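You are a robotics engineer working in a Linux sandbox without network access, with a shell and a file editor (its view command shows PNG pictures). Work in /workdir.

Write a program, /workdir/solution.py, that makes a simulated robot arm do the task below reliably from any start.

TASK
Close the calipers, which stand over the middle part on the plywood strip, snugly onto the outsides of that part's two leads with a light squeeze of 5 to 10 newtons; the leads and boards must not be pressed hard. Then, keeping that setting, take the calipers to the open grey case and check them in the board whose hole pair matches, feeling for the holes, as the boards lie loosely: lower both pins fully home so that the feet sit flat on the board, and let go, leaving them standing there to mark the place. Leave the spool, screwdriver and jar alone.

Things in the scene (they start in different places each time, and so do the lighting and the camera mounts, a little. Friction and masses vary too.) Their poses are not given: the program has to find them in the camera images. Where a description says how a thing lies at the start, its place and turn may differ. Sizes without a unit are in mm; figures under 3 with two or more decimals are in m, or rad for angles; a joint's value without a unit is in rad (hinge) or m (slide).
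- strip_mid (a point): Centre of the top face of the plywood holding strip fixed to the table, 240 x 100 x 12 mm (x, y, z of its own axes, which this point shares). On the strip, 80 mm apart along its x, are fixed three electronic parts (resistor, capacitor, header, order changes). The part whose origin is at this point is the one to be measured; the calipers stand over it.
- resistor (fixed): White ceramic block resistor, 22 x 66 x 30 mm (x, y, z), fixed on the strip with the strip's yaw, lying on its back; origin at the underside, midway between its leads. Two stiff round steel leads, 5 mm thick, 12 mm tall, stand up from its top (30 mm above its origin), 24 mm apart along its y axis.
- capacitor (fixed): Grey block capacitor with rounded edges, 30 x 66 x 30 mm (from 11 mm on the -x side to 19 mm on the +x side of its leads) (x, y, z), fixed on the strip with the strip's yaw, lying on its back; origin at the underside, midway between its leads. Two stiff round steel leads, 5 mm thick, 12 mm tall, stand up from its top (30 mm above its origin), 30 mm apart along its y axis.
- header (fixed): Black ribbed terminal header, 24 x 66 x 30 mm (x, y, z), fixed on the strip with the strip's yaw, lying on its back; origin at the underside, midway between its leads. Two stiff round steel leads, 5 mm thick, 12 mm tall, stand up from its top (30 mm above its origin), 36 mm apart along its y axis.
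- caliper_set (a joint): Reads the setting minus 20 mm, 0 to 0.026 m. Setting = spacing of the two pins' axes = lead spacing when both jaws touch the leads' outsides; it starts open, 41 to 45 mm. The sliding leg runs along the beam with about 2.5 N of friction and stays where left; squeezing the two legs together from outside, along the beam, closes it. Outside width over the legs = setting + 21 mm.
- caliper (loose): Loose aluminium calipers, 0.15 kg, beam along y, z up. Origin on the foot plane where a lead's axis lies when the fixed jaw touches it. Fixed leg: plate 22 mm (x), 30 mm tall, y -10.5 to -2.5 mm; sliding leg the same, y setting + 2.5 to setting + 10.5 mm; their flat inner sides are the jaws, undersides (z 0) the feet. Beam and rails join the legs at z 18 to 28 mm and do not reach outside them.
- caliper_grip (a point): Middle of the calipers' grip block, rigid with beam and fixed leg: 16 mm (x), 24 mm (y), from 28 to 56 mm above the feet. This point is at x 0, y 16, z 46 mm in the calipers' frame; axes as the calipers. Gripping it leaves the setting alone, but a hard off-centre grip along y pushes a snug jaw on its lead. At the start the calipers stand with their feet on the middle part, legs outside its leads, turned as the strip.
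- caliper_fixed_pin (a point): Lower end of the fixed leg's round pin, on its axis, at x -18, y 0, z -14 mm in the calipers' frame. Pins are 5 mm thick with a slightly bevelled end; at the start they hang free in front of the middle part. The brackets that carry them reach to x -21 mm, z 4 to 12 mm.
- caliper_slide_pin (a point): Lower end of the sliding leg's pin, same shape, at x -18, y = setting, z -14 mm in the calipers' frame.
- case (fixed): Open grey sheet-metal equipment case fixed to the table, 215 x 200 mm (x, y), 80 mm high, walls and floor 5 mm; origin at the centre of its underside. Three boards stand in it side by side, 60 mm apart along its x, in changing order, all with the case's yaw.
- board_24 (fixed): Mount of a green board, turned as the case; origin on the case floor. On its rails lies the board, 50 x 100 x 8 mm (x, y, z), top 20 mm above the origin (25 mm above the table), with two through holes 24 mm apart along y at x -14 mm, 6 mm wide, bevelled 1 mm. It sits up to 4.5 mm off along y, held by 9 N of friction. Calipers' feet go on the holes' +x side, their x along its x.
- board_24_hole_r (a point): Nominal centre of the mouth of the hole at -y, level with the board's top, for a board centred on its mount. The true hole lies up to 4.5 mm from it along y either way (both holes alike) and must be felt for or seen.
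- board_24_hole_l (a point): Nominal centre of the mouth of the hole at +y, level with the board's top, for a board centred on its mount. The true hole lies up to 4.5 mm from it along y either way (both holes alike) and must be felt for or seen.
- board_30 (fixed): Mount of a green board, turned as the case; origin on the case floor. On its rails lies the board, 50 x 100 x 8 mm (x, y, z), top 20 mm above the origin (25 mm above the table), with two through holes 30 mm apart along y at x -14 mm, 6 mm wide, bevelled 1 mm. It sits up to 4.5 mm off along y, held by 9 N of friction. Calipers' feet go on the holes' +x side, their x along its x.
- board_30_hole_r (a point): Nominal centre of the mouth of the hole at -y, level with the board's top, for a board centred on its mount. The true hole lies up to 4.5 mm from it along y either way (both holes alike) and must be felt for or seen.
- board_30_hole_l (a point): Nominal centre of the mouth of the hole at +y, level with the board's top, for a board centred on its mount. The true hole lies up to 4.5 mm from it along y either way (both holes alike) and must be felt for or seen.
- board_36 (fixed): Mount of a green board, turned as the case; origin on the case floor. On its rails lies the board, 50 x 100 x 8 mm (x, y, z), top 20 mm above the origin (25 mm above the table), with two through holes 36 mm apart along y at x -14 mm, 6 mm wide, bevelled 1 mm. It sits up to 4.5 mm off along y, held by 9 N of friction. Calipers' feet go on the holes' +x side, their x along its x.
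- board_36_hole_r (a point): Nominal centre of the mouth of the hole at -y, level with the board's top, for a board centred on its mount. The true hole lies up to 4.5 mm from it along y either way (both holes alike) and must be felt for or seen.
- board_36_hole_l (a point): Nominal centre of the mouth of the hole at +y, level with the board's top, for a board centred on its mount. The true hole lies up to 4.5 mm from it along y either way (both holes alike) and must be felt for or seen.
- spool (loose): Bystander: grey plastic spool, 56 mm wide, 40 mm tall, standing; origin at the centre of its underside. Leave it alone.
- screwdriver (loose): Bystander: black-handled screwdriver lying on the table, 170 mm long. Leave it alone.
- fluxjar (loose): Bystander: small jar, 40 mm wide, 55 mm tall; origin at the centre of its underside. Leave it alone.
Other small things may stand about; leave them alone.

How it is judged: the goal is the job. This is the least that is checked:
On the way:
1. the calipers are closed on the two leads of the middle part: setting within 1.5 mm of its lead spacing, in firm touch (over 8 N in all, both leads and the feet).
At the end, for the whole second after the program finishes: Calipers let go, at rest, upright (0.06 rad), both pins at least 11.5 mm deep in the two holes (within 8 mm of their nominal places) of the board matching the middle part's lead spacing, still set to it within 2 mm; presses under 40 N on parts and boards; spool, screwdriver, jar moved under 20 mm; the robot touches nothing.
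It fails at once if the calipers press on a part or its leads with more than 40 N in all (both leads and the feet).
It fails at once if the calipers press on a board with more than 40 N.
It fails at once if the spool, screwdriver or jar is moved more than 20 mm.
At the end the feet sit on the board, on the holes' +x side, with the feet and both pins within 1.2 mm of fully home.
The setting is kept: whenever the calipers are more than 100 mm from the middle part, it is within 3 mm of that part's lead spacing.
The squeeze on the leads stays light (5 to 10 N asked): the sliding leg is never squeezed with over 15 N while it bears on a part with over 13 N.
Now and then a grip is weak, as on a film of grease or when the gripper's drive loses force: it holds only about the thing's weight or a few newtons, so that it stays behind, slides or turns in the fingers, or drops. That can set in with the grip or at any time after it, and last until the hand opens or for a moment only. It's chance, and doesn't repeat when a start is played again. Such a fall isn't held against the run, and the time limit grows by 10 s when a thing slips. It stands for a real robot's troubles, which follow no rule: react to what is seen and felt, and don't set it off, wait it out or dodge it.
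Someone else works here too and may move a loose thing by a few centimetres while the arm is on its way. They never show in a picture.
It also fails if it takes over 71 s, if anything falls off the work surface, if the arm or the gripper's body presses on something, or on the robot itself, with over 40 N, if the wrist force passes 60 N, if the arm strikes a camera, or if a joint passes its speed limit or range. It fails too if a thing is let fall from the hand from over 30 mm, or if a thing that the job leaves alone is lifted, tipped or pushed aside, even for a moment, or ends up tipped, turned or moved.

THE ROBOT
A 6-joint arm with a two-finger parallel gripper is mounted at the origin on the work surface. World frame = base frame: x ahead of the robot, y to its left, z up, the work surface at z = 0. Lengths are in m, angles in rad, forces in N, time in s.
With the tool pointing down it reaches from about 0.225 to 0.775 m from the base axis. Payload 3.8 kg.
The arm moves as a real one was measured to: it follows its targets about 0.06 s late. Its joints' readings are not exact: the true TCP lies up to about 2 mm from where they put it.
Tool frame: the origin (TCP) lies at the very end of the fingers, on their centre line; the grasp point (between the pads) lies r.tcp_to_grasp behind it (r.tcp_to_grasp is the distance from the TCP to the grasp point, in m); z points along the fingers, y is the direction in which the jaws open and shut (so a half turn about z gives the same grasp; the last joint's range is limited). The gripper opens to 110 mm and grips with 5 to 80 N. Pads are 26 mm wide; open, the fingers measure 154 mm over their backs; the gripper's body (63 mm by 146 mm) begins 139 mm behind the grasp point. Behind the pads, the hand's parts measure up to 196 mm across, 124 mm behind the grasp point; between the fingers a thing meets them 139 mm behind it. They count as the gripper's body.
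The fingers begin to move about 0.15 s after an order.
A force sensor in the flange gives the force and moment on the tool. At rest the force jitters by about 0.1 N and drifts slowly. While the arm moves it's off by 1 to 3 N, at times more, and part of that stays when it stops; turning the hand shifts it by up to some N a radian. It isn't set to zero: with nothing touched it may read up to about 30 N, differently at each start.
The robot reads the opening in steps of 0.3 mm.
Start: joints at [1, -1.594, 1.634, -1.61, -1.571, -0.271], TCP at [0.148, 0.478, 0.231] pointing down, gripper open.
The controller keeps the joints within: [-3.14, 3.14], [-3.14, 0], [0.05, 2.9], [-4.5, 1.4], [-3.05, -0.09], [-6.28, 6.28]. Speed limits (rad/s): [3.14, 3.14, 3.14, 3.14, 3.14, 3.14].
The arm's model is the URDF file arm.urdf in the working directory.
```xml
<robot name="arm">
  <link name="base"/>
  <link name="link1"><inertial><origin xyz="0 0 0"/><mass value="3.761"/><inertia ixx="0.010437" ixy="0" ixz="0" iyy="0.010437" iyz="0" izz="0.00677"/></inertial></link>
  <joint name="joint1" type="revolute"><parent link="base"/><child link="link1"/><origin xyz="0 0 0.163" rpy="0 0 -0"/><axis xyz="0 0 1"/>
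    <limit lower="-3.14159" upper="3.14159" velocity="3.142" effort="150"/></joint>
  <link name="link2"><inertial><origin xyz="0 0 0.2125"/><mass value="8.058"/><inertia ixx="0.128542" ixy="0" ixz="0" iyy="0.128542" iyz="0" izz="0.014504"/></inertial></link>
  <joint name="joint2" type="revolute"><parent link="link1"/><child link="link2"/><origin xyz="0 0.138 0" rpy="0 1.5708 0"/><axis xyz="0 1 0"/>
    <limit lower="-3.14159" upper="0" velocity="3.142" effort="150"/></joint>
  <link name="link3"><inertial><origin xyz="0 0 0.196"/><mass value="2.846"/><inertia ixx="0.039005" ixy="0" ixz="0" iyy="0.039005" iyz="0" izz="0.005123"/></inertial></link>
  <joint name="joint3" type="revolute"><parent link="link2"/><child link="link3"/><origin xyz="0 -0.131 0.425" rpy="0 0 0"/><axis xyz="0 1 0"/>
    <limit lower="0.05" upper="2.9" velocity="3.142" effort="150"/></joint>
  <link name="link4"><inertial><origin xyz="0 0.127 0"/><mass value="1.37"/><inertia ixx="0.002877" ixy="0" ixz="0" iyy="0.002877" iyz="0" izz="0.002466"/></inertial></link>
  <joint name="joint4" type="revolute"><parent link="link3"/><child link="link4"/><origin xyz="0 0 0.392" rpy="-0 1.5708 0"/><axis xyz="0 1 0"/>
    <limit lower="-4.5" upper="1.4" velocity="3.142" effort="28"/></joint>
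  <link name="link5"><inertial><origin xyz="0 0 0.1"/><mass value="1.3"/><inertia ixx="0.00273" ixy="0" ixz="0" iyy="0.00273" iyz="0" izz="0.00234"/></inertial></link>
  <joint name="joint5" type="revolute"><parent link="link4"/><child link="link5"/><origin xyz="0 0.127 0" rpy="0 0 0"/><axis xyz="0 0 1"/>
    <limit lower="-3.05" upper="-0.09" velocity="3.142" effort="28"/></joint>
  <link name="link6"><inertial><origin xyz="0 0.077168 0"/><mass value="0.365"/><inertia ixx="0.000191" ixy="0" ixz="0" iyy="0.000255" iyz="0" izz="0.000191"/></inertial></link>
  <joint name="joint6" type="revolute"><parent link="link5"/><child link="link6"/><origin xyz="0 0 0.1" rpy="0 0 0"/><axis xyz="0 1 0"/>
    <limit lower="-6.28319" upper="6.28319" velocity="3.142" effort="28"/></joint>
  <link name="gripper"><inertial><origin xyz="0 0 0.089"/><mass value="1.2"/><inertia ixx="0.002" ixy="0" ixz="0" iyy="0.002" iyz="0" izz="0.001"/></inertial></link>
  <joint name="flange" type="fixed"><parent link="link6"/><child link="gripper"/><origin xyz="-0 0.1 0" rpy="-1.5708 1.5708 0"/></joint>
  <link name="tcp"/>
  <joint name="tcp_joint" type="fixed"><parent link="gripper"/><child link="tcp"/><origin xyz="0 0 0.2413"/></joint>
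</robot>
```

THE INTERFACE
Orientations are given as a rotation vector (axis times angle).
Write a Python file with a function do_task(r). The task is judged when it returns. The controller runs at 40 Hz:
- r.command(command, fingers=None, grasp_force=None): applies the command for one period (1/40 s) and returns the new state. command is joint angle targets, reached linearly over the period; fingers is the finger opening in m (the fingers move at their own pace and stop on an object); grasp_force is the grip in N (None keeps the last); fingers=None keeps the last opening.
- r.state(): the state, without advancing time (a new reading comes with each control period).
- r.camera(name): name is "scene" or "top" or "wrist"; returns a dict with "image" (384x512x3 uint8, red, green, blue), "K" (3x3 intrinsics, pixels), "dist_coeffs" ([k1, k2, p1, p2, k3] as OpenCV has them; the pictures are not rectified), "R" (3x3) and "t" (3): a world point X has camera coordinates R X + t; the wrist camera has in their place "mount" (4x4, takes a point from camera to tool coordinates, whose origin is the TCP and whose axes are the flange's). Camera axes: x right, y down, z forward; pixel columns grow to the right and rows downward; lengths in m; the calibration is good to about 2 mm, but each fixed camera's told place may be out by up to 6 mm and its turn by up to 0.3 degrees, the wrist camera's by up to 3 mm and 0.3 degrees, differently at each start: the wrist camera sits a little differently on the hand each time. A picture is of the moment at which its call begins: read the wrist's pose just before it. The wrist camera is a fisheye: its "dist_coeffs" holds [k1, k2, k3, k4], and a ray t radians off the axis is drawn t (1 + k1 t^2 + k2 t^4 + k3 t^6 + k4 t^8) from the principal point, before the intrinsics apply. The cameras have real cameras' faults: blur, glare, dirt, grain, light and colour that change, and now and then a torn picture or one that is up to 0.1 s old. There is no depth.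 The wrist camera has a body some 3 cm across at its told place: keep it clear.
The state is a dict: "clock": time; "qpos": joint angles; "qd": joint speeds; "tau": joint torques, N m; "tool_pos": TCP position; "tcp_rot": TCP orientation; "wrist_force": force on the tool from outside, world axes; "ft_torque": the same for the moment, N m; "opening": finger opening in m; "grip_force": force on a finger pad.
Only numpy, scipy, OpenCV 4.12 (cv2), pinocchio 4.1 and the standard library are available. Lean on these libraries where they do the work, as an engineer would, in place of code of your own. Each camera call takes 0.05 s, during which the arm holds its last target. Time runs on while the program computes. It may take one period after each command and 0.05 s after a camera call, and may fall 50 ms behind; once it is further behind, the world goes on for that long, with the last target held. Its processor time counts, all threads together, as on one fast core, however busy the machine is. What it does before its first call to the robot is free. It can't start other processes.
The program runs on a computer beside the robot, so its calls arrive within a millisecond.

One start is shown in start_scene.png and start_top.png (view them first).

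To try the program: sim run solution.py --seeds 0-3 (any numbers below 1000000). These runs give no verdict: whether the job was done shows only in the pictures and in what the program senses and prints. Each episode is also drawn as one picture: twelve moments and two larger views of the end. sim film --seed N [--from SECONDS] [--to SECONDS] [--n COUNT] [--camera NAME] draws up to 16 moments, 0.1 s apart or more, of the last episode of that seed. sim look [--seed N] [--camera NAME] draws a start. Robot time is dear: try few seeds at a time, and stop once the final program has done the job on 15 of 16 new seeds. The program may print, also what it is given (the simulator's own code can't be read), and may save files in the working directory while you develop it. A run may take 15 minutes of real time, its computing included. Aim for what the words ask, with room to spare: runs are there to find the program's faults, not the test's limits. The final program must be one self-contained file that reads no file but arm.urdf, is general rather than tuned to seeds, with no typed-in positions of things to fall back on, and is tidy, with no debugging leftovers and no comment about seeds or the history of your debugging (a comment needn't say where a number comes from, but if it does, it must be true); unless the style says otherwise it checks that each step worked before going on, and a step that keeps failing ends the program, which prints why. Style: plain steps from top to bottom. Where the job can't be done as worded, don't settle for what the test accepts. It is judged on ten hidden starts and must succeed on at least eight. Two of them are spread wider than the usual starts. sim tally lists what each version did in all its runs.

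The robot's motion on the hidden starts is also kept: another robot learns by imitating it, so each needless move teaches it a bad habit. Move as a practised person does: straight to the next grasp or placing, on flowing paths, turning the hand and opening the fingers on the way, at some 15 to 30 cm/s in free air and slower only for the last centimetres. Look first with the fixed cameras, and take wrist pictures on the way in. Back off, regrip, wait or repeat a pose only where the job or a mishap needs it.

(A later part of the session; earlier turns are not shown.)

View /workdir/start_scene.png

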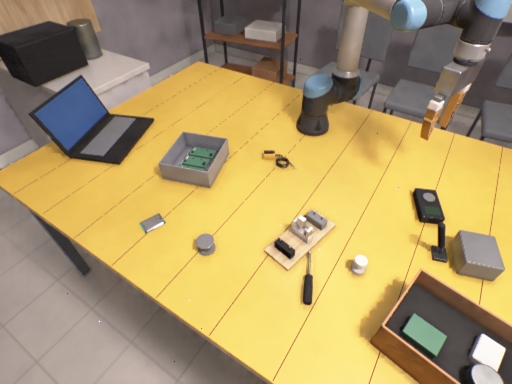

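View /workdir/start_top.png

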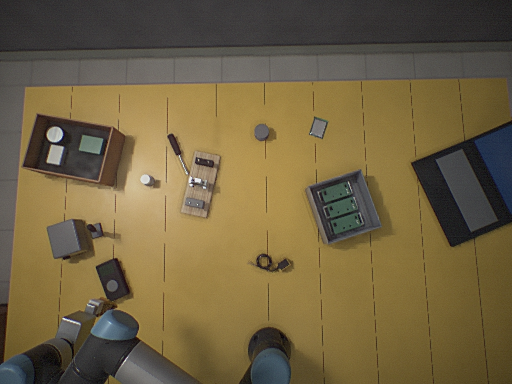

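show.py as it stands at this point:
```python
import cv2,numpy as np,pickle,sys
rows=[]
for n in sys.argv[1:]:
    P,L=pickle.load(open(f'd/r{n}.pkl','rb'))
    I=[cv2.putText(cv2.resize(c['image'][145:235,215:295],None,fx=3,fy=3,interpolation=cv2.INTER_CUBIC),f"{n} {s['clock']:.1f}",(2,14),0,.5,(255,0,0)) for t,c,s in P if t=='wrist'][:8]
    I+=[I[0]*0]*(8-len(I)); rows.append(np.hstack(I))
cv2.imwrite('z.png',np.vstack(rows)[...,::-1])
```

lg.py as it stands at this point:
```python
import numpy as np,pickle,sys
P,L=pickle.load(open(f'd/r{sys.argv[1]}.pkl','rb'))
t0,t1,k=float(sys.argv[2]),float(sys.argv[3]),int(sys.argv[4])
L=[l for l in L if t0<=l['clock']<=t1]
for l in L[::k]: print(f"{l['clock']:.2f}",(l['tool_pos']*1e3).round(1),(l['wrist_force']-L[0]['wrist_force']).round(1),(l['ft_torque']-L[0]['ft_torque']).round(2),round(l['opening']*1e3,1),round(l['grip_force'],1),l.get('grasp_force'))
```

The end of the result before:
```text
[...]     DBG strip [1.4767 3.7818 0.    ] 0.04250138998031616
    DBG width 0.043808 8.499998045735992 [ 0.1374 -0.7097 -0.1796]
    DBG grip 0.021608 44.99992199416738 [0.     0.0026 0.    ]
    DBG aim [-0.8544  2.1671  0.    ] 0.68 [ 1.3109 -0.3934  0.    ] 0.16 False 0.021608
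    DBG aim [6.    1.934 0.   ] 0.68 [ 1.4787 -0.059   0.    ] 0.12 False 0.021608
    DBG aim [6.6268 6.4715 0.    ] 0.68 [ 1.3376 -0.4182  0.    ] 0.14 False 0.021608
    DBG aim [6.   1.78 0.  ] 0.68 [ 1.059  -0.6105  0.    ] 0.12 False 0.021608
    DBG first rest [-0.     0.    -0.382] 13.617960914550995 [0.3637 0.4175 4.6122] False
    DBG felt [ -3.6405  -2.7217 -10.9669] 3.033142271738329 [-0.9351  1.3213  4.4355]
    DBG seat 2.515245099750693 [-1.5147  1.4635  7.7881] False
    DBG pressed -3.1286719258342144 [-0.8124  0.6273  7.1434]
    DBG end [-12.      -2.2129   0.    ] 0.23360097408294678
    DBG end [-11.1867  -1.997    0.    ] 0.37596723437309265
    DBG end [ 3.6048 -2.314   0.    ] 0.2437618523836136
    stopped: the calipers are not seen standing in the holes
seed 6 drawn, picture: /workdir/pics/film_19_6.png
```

```bash
cd /workdir; python3 show.py _1 _3 _5 _6; python3 lg.py _5 9 22 8; echo; python3 lg.py _3 11.5 17 3
```

View /workdir/z.png

View /workdir/pics/film_19_6.png

```text
9.00 [519.8 -73.7 154.9] [0. 0. 0.] [0. 0. 0.] 21.6 45.0 45
9.20 [ 511.1 -124.3  154.9] [ 0.4 -0.4 -0.1] [-0.07 -0.01 -0.03] 21.6 45.0 45
9.40 [ 504.7 -161.9  154.8] [ 0.9  0.1 -0.6] [-0.11 -0.02 -0.02] 21.6 45.0 45
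9.60 [ 501.3 -182.1  147.7] [ 0.6 -0.9  1.3] [-0.08  0.    0.01] 21.6 45.0 45
9.80 [ 500.2 -187.7  130.7] [ 0.5 -0.4  0.1] [-0.02 -0.    0.  ] 21.6 45.0 45
10.00 [ 500.1 -187.8  113.7] [ 0.3  0.2 -0.2] [-0.   -0.04  0.02] 21.6 45.0 45
10.30 [ 500.2 -187.8  105.8] [ 0.6  0.1 -0.2] [ 0.02 -0.02 -0.  ] 21.6 45.0 45
10.50 [ 499.1 -189.6   99. ] [0.5 1.1 0.3] [ 0.04 -0.03  0.01] 21.6 45.0 45
10.70 [ 496.6 -192.8   85.6] [ 0.1 -0.4 -0.2] [-0.04 -0.    0.01] 21.6 45.0 45
10.90 [ 496.4 -193.2   80.6] [0.1 0.2 0.4] [0.03 0.01 0.02] 21.6 45.0 45
11.10 [ 496.4 -193.2   78.7] [0.7 0.4 0.1] [ 0.01 -0.02 -0.01] 21.6 45.0 45
11.30 [ 496.4 -193.2   76.7] [0.5 0.5 0.2] [ 0.02 -0.03  0.01] 21.6 45.0 45
11.50 [ 496.4 -193.2   74.7] [ 0.2  0.1 -0.3] [ 0.01 -0.01  0.01] 21.6 45.0 45
11.70 [ 496.4 -193.2   72.7] [0.5 0.5 0.4] [ 0.02 -0.02  0.01] 21.6 45.0 45
11.90 [ 496.4 -193.2   70.7] [ 0.4 -0.2  0.1] [-0.01 -0.04  0.04] 21.6 45.0 45
12.10 [ 496.4 -193.2   68.7] [0.7 0.2 0.2] [-0.03 -0.08  0.01] 21.6 45.0 45
12.30 [ 496.5 -193.2   65.8] [0.1 0.2 0.1] [-0.05 -0.06  0.03] 21.6 45.0 45
12.50 [ 496.4 -193.2   62.7] [ 0.9 -0.1 -0. ] [-0.05 -0.11  0.02] 21.6 45.0 45
12.70 [ 496.5 -193.2   60.8] [ 0.6 -0.1  0.3] [-0.05 -0.08  0.03] 21.6 45.0 45
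12.90 [ 496.5 -193.2   58.8] [0.3 0.6 3.6] [ 0.11 -0.13  0.02] 21.6 45.0 45
13.10 [ 496.6 -193.2   58.7] [-0.1  1.4  6.6] [0.38 0.15 0.01] 21.6 45.0 45
13.30 [ 496.7 -193.2   58.7] [-0.6  1.5  8.8] [0.53 0.39 0.01] 21.6 45.0 45
13.50 [ 496.7 -193.2   58.7] [-1.1  1.7  9.6] [0.6  0.54 0.01] 21.6 45.0 45
13.70 [ 496.7 -193.2   58.7] [-0.8  1.7  7.8] [0.51 0.49 0.01] 21.6 45.0 45
13.90 [ 496.7 -193.2   58.7] [-0.3  1.1  6.1] [0.35 0.35 0.  ] 21.6 45.0 45
14.10 [ 496.6 -193.2   58.8] [-0.1  0.6  3.5] [0.14 0.16 0.02] 21.6 45.0 45
14.30 [ 496.6 -193.2   58.8] [ 0.4 -0.   1.8] [0.02 0.08 0.01] 21.6 45.0 45
14.50 [ 496.5 -193.1   58.9] [ 0.3 -0.1  0.8] [-0.03  0.04  0.01] 21.6 45.0 45
14.70 [ 496.5 -193.1   58.9] [ 0.4 -0.2  0.3] [-0.05 -0.01  0.02] 21.6 45.0 45
14.90 [ 496.5 -193.1   58.9] [ 0.5 -0.1  1.1] [-0.02 -0.03  0.01] 21.6 45.0 45
15.10 [ 496.5 -193.1   58.8] [0.1 0.3 2.1] [-0.   -0.06  0.03] 21.6 45.0 45
15.30 [ 496.5 -193.1   58.8] [0.1 0.2 3.7] [ 0.12 -0.07  0.03] 21.6 45.0 45
15.50 [ 496.6 -193.1   58.7] [-0.1  0.7  6.2] [0.29 0.08 0.01] 21.6 45.0 45
15.70 [ 496.6 -193.1   58.7] [-0.7  1.1  8.1] [0.46 0.33 0.01] 21.6 45.0 45
15.90 [ 496.7 -193.1   58.7] [-1.1  1.5  9. ] [0.53 0.45 0.02] 21.6 45.0 45
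16.10 [ 496.7 -193.1   58.7] [-1.1  1.6  9.4] [0.53 0.47 0.01] 21.6 45.0 45
16.30 [ 496.7 -193.1   58.7] [-0.8  1.4  8.8] [0.5  0.48 0.03] 21.6 45.0 45
16.50 [ 496.6 -193.1   58.7] [-0.2  0.8  6.9] [0.35 0.36 0.01] 21.6 45.0 45
16.70 [ 496.6 -193.1   58.8] [-0.   0.5  4.8] [0.18 0.19 0.  ] 21.6 45.0 45
16.90 [ 496.6 -193.1   58.8] [-0.  -0.1  2.9] [0.01 0.1  0.03] 21.6 45.0 45
17.10 [ 496.5 -193.1   58.8] [ 0.1 -0.4  1.8] [-0.03  0.05  0.03] 21.6 45.0 45
17.30 [ 496.5 -193.1   58.9] [0.4 0.  1.3] [-0.05 -0.02  0.02] 21.6 45.0 45
17.50 [ 496.5 -193.1   58.9] [0.4 0.  0.7] [-0.06 -0.04  0.02] 21.6 45.0 45
17.70 [ 496.5 -193.1   58.9] [ 0.4 -0.2  0.8] [-0.07 -0.08  0.01] 21.6 45.0 45
17.90 [ 496.5 -193.1   58.8] [ 0.6 -0.2  1.9] [-0.06 -0.1   0.01] 21.6 45.0 45
18.10 [ 496.5 -193.1   58.8] [0.6 0.4 3.8] [ 0.05 -0.09  0.02] 21.6 45.0 45
18.30 [ 496.6 -193.1   58.7] [0.2 0.4 5.4] [ 0.16 -0.02  0.02] 21.6 45.0 45
18.50 [ 496.6 -193.1   58.7] [0.1 0.8 7.1] [0.28 0.12 0.02] 21.6 45.0 45
18.70 [ 496.6 -193.1   58.7] [-0.4  1.6  8.4] [0.39 0.28 0.02] 21.6 45.0 45
18.90 [ 496.6 -193.1   58.7] [-0.6  1.4  9. ] [0.45 0.39 0.01] 21.6 45.0 45
19.10 [ 496.7 -193.1   58.6] [-1.5  1.7 10.5] [0.55 0.62 0.01] 21.6 45.0 45
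19.30 [ 496.7 -193.1   58.7] [-0.8  1.3  8.6] [0.39 0.38 0.03] 21.6 45.0 None
19.50 [ 496.4 -193.    58.3] [ 0.5 -0.3  1.5] [ 0.   -0.01  0.01] 41.1 0.0 None
19.70 [ 496.2 -192.8   61.1] [0.7 0.5 0.1] [ 0.01 -0.04  0.  ] 44.1 0.0 None
19.90 [ 496.3 -192.9   83.4] [1.  0.3 1. ] [ 0.   -0.02  0.01] 44.1 0.0 None
20.10 [ 496.4 -193.   110.3] [ 0.  -0.2  1.1] [-0.02 -0.04  0.  ] 44.1 0.0 None
20.30 [ 496.6 -193.1  129.2] [0.2 0.1 2. ] [-0.02 -0.01  0.02] 44.1 0.0 None

11.50 [ 576.4 -193.2   72.4] [0. 0. 0.] [0. 0. 0.] 21.6 45.0 45
11.57 [ 576.9 -193.3   72.4] [-0.7 -0.3 -0.3] [-0.08  0.21  0.02] 21.6 45.0 45
11.65 [ 577.4 -193.2   72.2] [ 0.4 -1.5 -4.1] [-0.42 -0.15  0.05] 21.6 45.0 45
11.72 [ 577.8 -193.    71.5] [ 0.3 -1.8 -3.9] [-0.52 -0.11  0.05] 21.6 45.0 45
11.80 [ 577.8 -192.9   70.7] [ 0.  -1.9 -4.3] [-0.56 -0.09  0.05] 21.6 45.0 45
11.88 [ 577.8 -192.9   70. ] [ 0.4 -2.1 -4.1] [-0.56 -0.1   0.06] 21.6 45.0 45
11.95 [ 577.8 -192.9   69.2] [ 0.8 -1.8 -4.4] [-0.54 -0.1   0.06] 21.6 45.0 45
12.03 [ 577.8 -192.9   68.5] [ 0.2 -2.  -4.1] [-0.56 -0.1   0.05] 21.6 45.0 45
12.10 [ 577.8 -192.9   67.7] [ 0.2 -2.2 -3.8] [-0.55 -0.1   0.06] 21.6 45.0 45
12.18 [ 577.8 -192.9   67. ] [ 0.8 -1.8 -3.7] [-0.56 -0.11  0.05] 21.6 45.0 45
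12.25 [ 577.8 -192.9   66.2] [ 0.7 -2.2 -4. ] [-0.56 -0.08  0.05] 21.6 45.0 45
12.32 [ 577.8 -192.9   65.5] [ 0.8 -2.1 -4.1] [-0.55 -0.1   0.04] 21.6 45.0 45
12.40 [ 577.8 -192.9   64.7] [ 0.5 -2.2 -3.5] [-0.56 -0.09  0.05] 21.6 45.0 45
12.47 [ 577.8 -192.9   64. ] [ 0.1 -2.2 -4.1] [-0.56 -0.09  0.04] 21.6 45.0 45
12.55 [ 577.8 -192.9   63.3] [ 0.1 -2.  -3.9] [-0.54 -0.09  0.05] 21.6 45.0 45
12.62 [ 577.8 -192.9   62.5] [ 0.4 -2.3 -4.3] [-0.56 -0.1   0.06] 21.6 45.0 45
12.70 [ 577.8 -192.9   61.8] [ 0.1 -2.1 -4.1] [-0.55 -0.09  0.05] 21.6 45.0 45
12.78 [ 577.8 -192.9   61. ] [ 0.4 -2.1 -4. ] [-0.56 -0.09  0.06] 21.6 45.0 45
12.85 [ 577.8 -192.9   60.3] [ 0.3 -2.1 -4. ] [-0.56 -0.1   0.07] 21.6 45.0 45
12.93 [ 577.8 -192.9   59.5] [ 0.4 -2.  -4.3] [-0.55 -0.09  0.05] 21.6 45.0 45
13.00 [ 577.9 -192.9   58.9] [-0.9 -0.8  2.7] [-0.19  0.35  0.05] 21.6 45.0 45
13.07 [ 577.9 -193.    59. ] [-0.9 -1.5 -0.1] [-0.35  0.31  0.04] 21.6 45.0 45
13.15 [ 577.8 -193.    59. ] [ 0.4 -1.9 -2.5] [-0.51 -0.1   0.06] 21.6 45.0 45
13.22 [ 577.9 -193.    58.9] [-1.1 -0.7  3.6] [-0.14  0.45  0.05] 21.6 45.0 45
13.30 [ 577.8 -193.    59.1] [ 0.4 -1.9 -3.1] [-0.56 -0.08  0.05] 21.6 45.0 45
13.38 [ 577.8 -193.    58.9] [-0.4 -0.9  2.7] [-0.2   0.28  0.04] 21.6 45.0 45
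13.45 [ 577.8 -193.    59. ] [ 0.  -1.8 -1.6] [-0.51  0.02  0.05] 21.6 45.0 45
13.53 [ 577.8 -193.    59. ] [ 0.5 -1.5 -0.2] [-0.39 -0.04  0.05] 21.6 45.0 45
13.60 [ 577.8 -193.    58.9] [-0.6 -1.   1.5] [-0.27  0.3   0.06] 21.6 45.0 45
13.68 [ 577.7 -193.    59. ] [ 0.8 -1.9 -2.2] [-0.57 -0.14  0.07] 21.6 45.0 45
13.75 [ 577.8 -193.    58.9] [-0.6 -1.   2.9] [-0.19  0.31  0.04] 21.6 45.0 45
13.82 [ 577.8 -193.    59. ] [ 0.5 -2.2 -2. ] [-0.56 -0.09  0.06] 21.6 45.0 45
13.90 [ 577.8 -193.    58.9] [-0.1 -1.2  1.2] [-0.31  0.07  0.05] 21.6 45.0 45
13.97 [ 577.8 -193.    59. ] [-0.2 -1.3  0. ] [-0.39  0.1   0.06] 21.6 45.0 45
14.05 [ 577.8 -193.    59. ] [ 0.7 -1.7 -1.1] [-0.49 -0.11  0.06] 21.6 45.0 45
14.12 [ 577.8 -193.    58.9] [-0.2 -0.8  1.9] [-0.26  0.2   0.06] 21.6 45.0 45
14.20 [ 577.8 -193.    59. ] [ 0.5 -1.5 -1.9] [-0.55 -0.1   0.06] 21.6 45.0 45
14.28 [ 577.8 -193.    58.9] [-0.2 -0.9  1.5] [-0.29  0.15  0.05] 21.6 45.0 45
14.35 [ 577.8 -193.    59. ] [ 0.5 -1.9 -0.7] [-0.47  0.01  0.05] 21.6 45.0 45
14.43 [ 577.8 -193.    59. ] [ 0.6 -1.3 -0. ] [-0.4  -0.03  0.05] 21.6 45.0 45
14.50 [ 577.8 -193.    59. ] [-0.1 -1.2  0.9] [-0.32  0.16  0.05] 21.6 45.0 45
14.57 [ 577.8 -193.    59. ] [ 0.4 -1.5 -1.1] [-0.49 -0.07  0.05] 21.6 45.0 45
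14.65 [ 577.8 -193.    58.9] [-0.4 -1.2  1.5] [-0.28  0.19  0.05] 21.6 45.0 45
14.72 [ 577.8 -193.    59. ] [ 0.  -1.6 -1.2] [-0.5  -0.03  0.06] 21.6 45.0 45
14.80 [ 577.8 -193.    58.9] [-0.2 -1.2  1. ] [-0.33  0.08  0.04] 21.6 45.0 45
14.88 [ 577.8 -193.    59. ] [-0.2 -1.5 -0.3] [-0.42  0.06  0.05] 21.6 45.0 45
14.95 [ 577.8 -193.    59. ] [ 0.1 -1.3 -0.3] [-0.42 -0.04  0.06] 21.6 45.0 45
15.03 [ 577.8 -193.    58.9] [-0.7 -1.2  0.9] [-0.31  0.16  0.05] 21.6 45.0 45
15.10 [ 577.8 -193.    59. ] [-0. -2. -1.] [-0.49 -0.08  0.05] 21.6 45.0 45
15.18 [ 577.8 -193.    58.9] [-0.4 -1.3  1.3] [-0.3   0.14  0.04] 21.6 45.0 45
15.25 [ 577.8 -193.    59. ] [ 0.  -1.5 -0.6] [-0.47 -0.04  0.06] 21.6 45.0 45
15.32 [ 577.8 -193.    59. ] [-0.2 -1.4  0.6] [-0.37  0.02  0.04] 21.6 45.0 45
15.40 [ 577.8 -193.    59. ] [-0.3 -1.6  0.2] [-0.4   0.04  0.04] 21.6 45.0 45
15.47 [ 577.8 -193.    59. ] [-0.  -1.7 -0.4] [-0.44 -0.05  0.05] 21.6 45.0 45
15.55 [ 577.8 -193.    59. ] [-0.2 -1.4  0.6] [-0.34  0.09  0.05] 21.6 45.0 45
15.62 [ 577.8 -193.    59. ] [ 0.1 -1.4  0.9] [-0.34  0.08  0.04] 21.6 45.0 45
15.70 [ 577.9 -193.    58.9] [-0.9 -0.7  4.8] [-0.07  0.47  0.05] 21.6 45.0 45
15.78 [ 577.8 -193.    58.9] [-0.7 -0.7  3.7] [-0.15  0.35  0.05] 21.6 45.0 None
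15.85 [ 577.8 -193.    58.9] [-0.5 -0.8  3.7] [-0.16  0.27  0.05] 21.6 45.0 None
15.93 [ 577.8 -193.    58.9] [ 1.2 -1.9 -2. ] [-0.53 -0.2   0.05] 24.6 0.0 None
16.00 [ 577.6 -193.    58.5] [ 0.8 -2.2 -2.7] [-0.55 -0.09  0.06] 39.4 0.0 None
16.07 [ 577.6 -193.    58.4] [ 0.6 -2.  -3. ] [-0.56 -0.1   0.06] 42.9 0.0 None
16.15 [ 577.5 -192.9   58.7] [ 0.7 -2.1 -3.3] [-0.57 -0.1   0.05] 43.8 0.0 None
16.23 [ 577.4 -192.9   61.2] [ 0.6 -2.2 -3.5] [-0.56 -0.09  0.05] 44.1 0.0 None
16.30 [ 577.3 -192.8   67.4] [ 0.6 -2.2 -3.2] [-0.56 -0.07  0.04] 44.1 0.0 None
16.38 [ 577.4 -192.9   76.8] [ 0.2 -2.6 -2.9] [-0.55 -0.09  0.04] 44.1 0.0 None
16.45 [ 577.6 -193.    86.9] [ 0.1 -1.8 -2.8] [-0.55 -0.08  0.05] 44.1 0.0 None
16.52 [ 577.6 -193.    97. ] [ 0.2 -2.5 -3.4] [-0.55 -0.08  0.05] 44.1 0.0 None
16.60 [ 577.6 -193.   107. ] [-0.2 -1.5 -3.2] [-0.55 -0.07  0.05] 44.1 0.0 None
16.68 [ 577.6 -193.   116.9] [ 0.1 -2.3 -2.5] [-0.56 -0.09  0.05] 44.1 0.0 None
16.75 [ 577.7 -193.1  124.9] [ 0.3 -2.4 -2.1] [-0.56 -0.06  0.05] 44.1 0.0 None
16.82 [ 577.8 -193.1  129.2] [ 0.5 -2.1 -2.6] [-0.56 -0.08  0.05] 44.1 0.0 None
```

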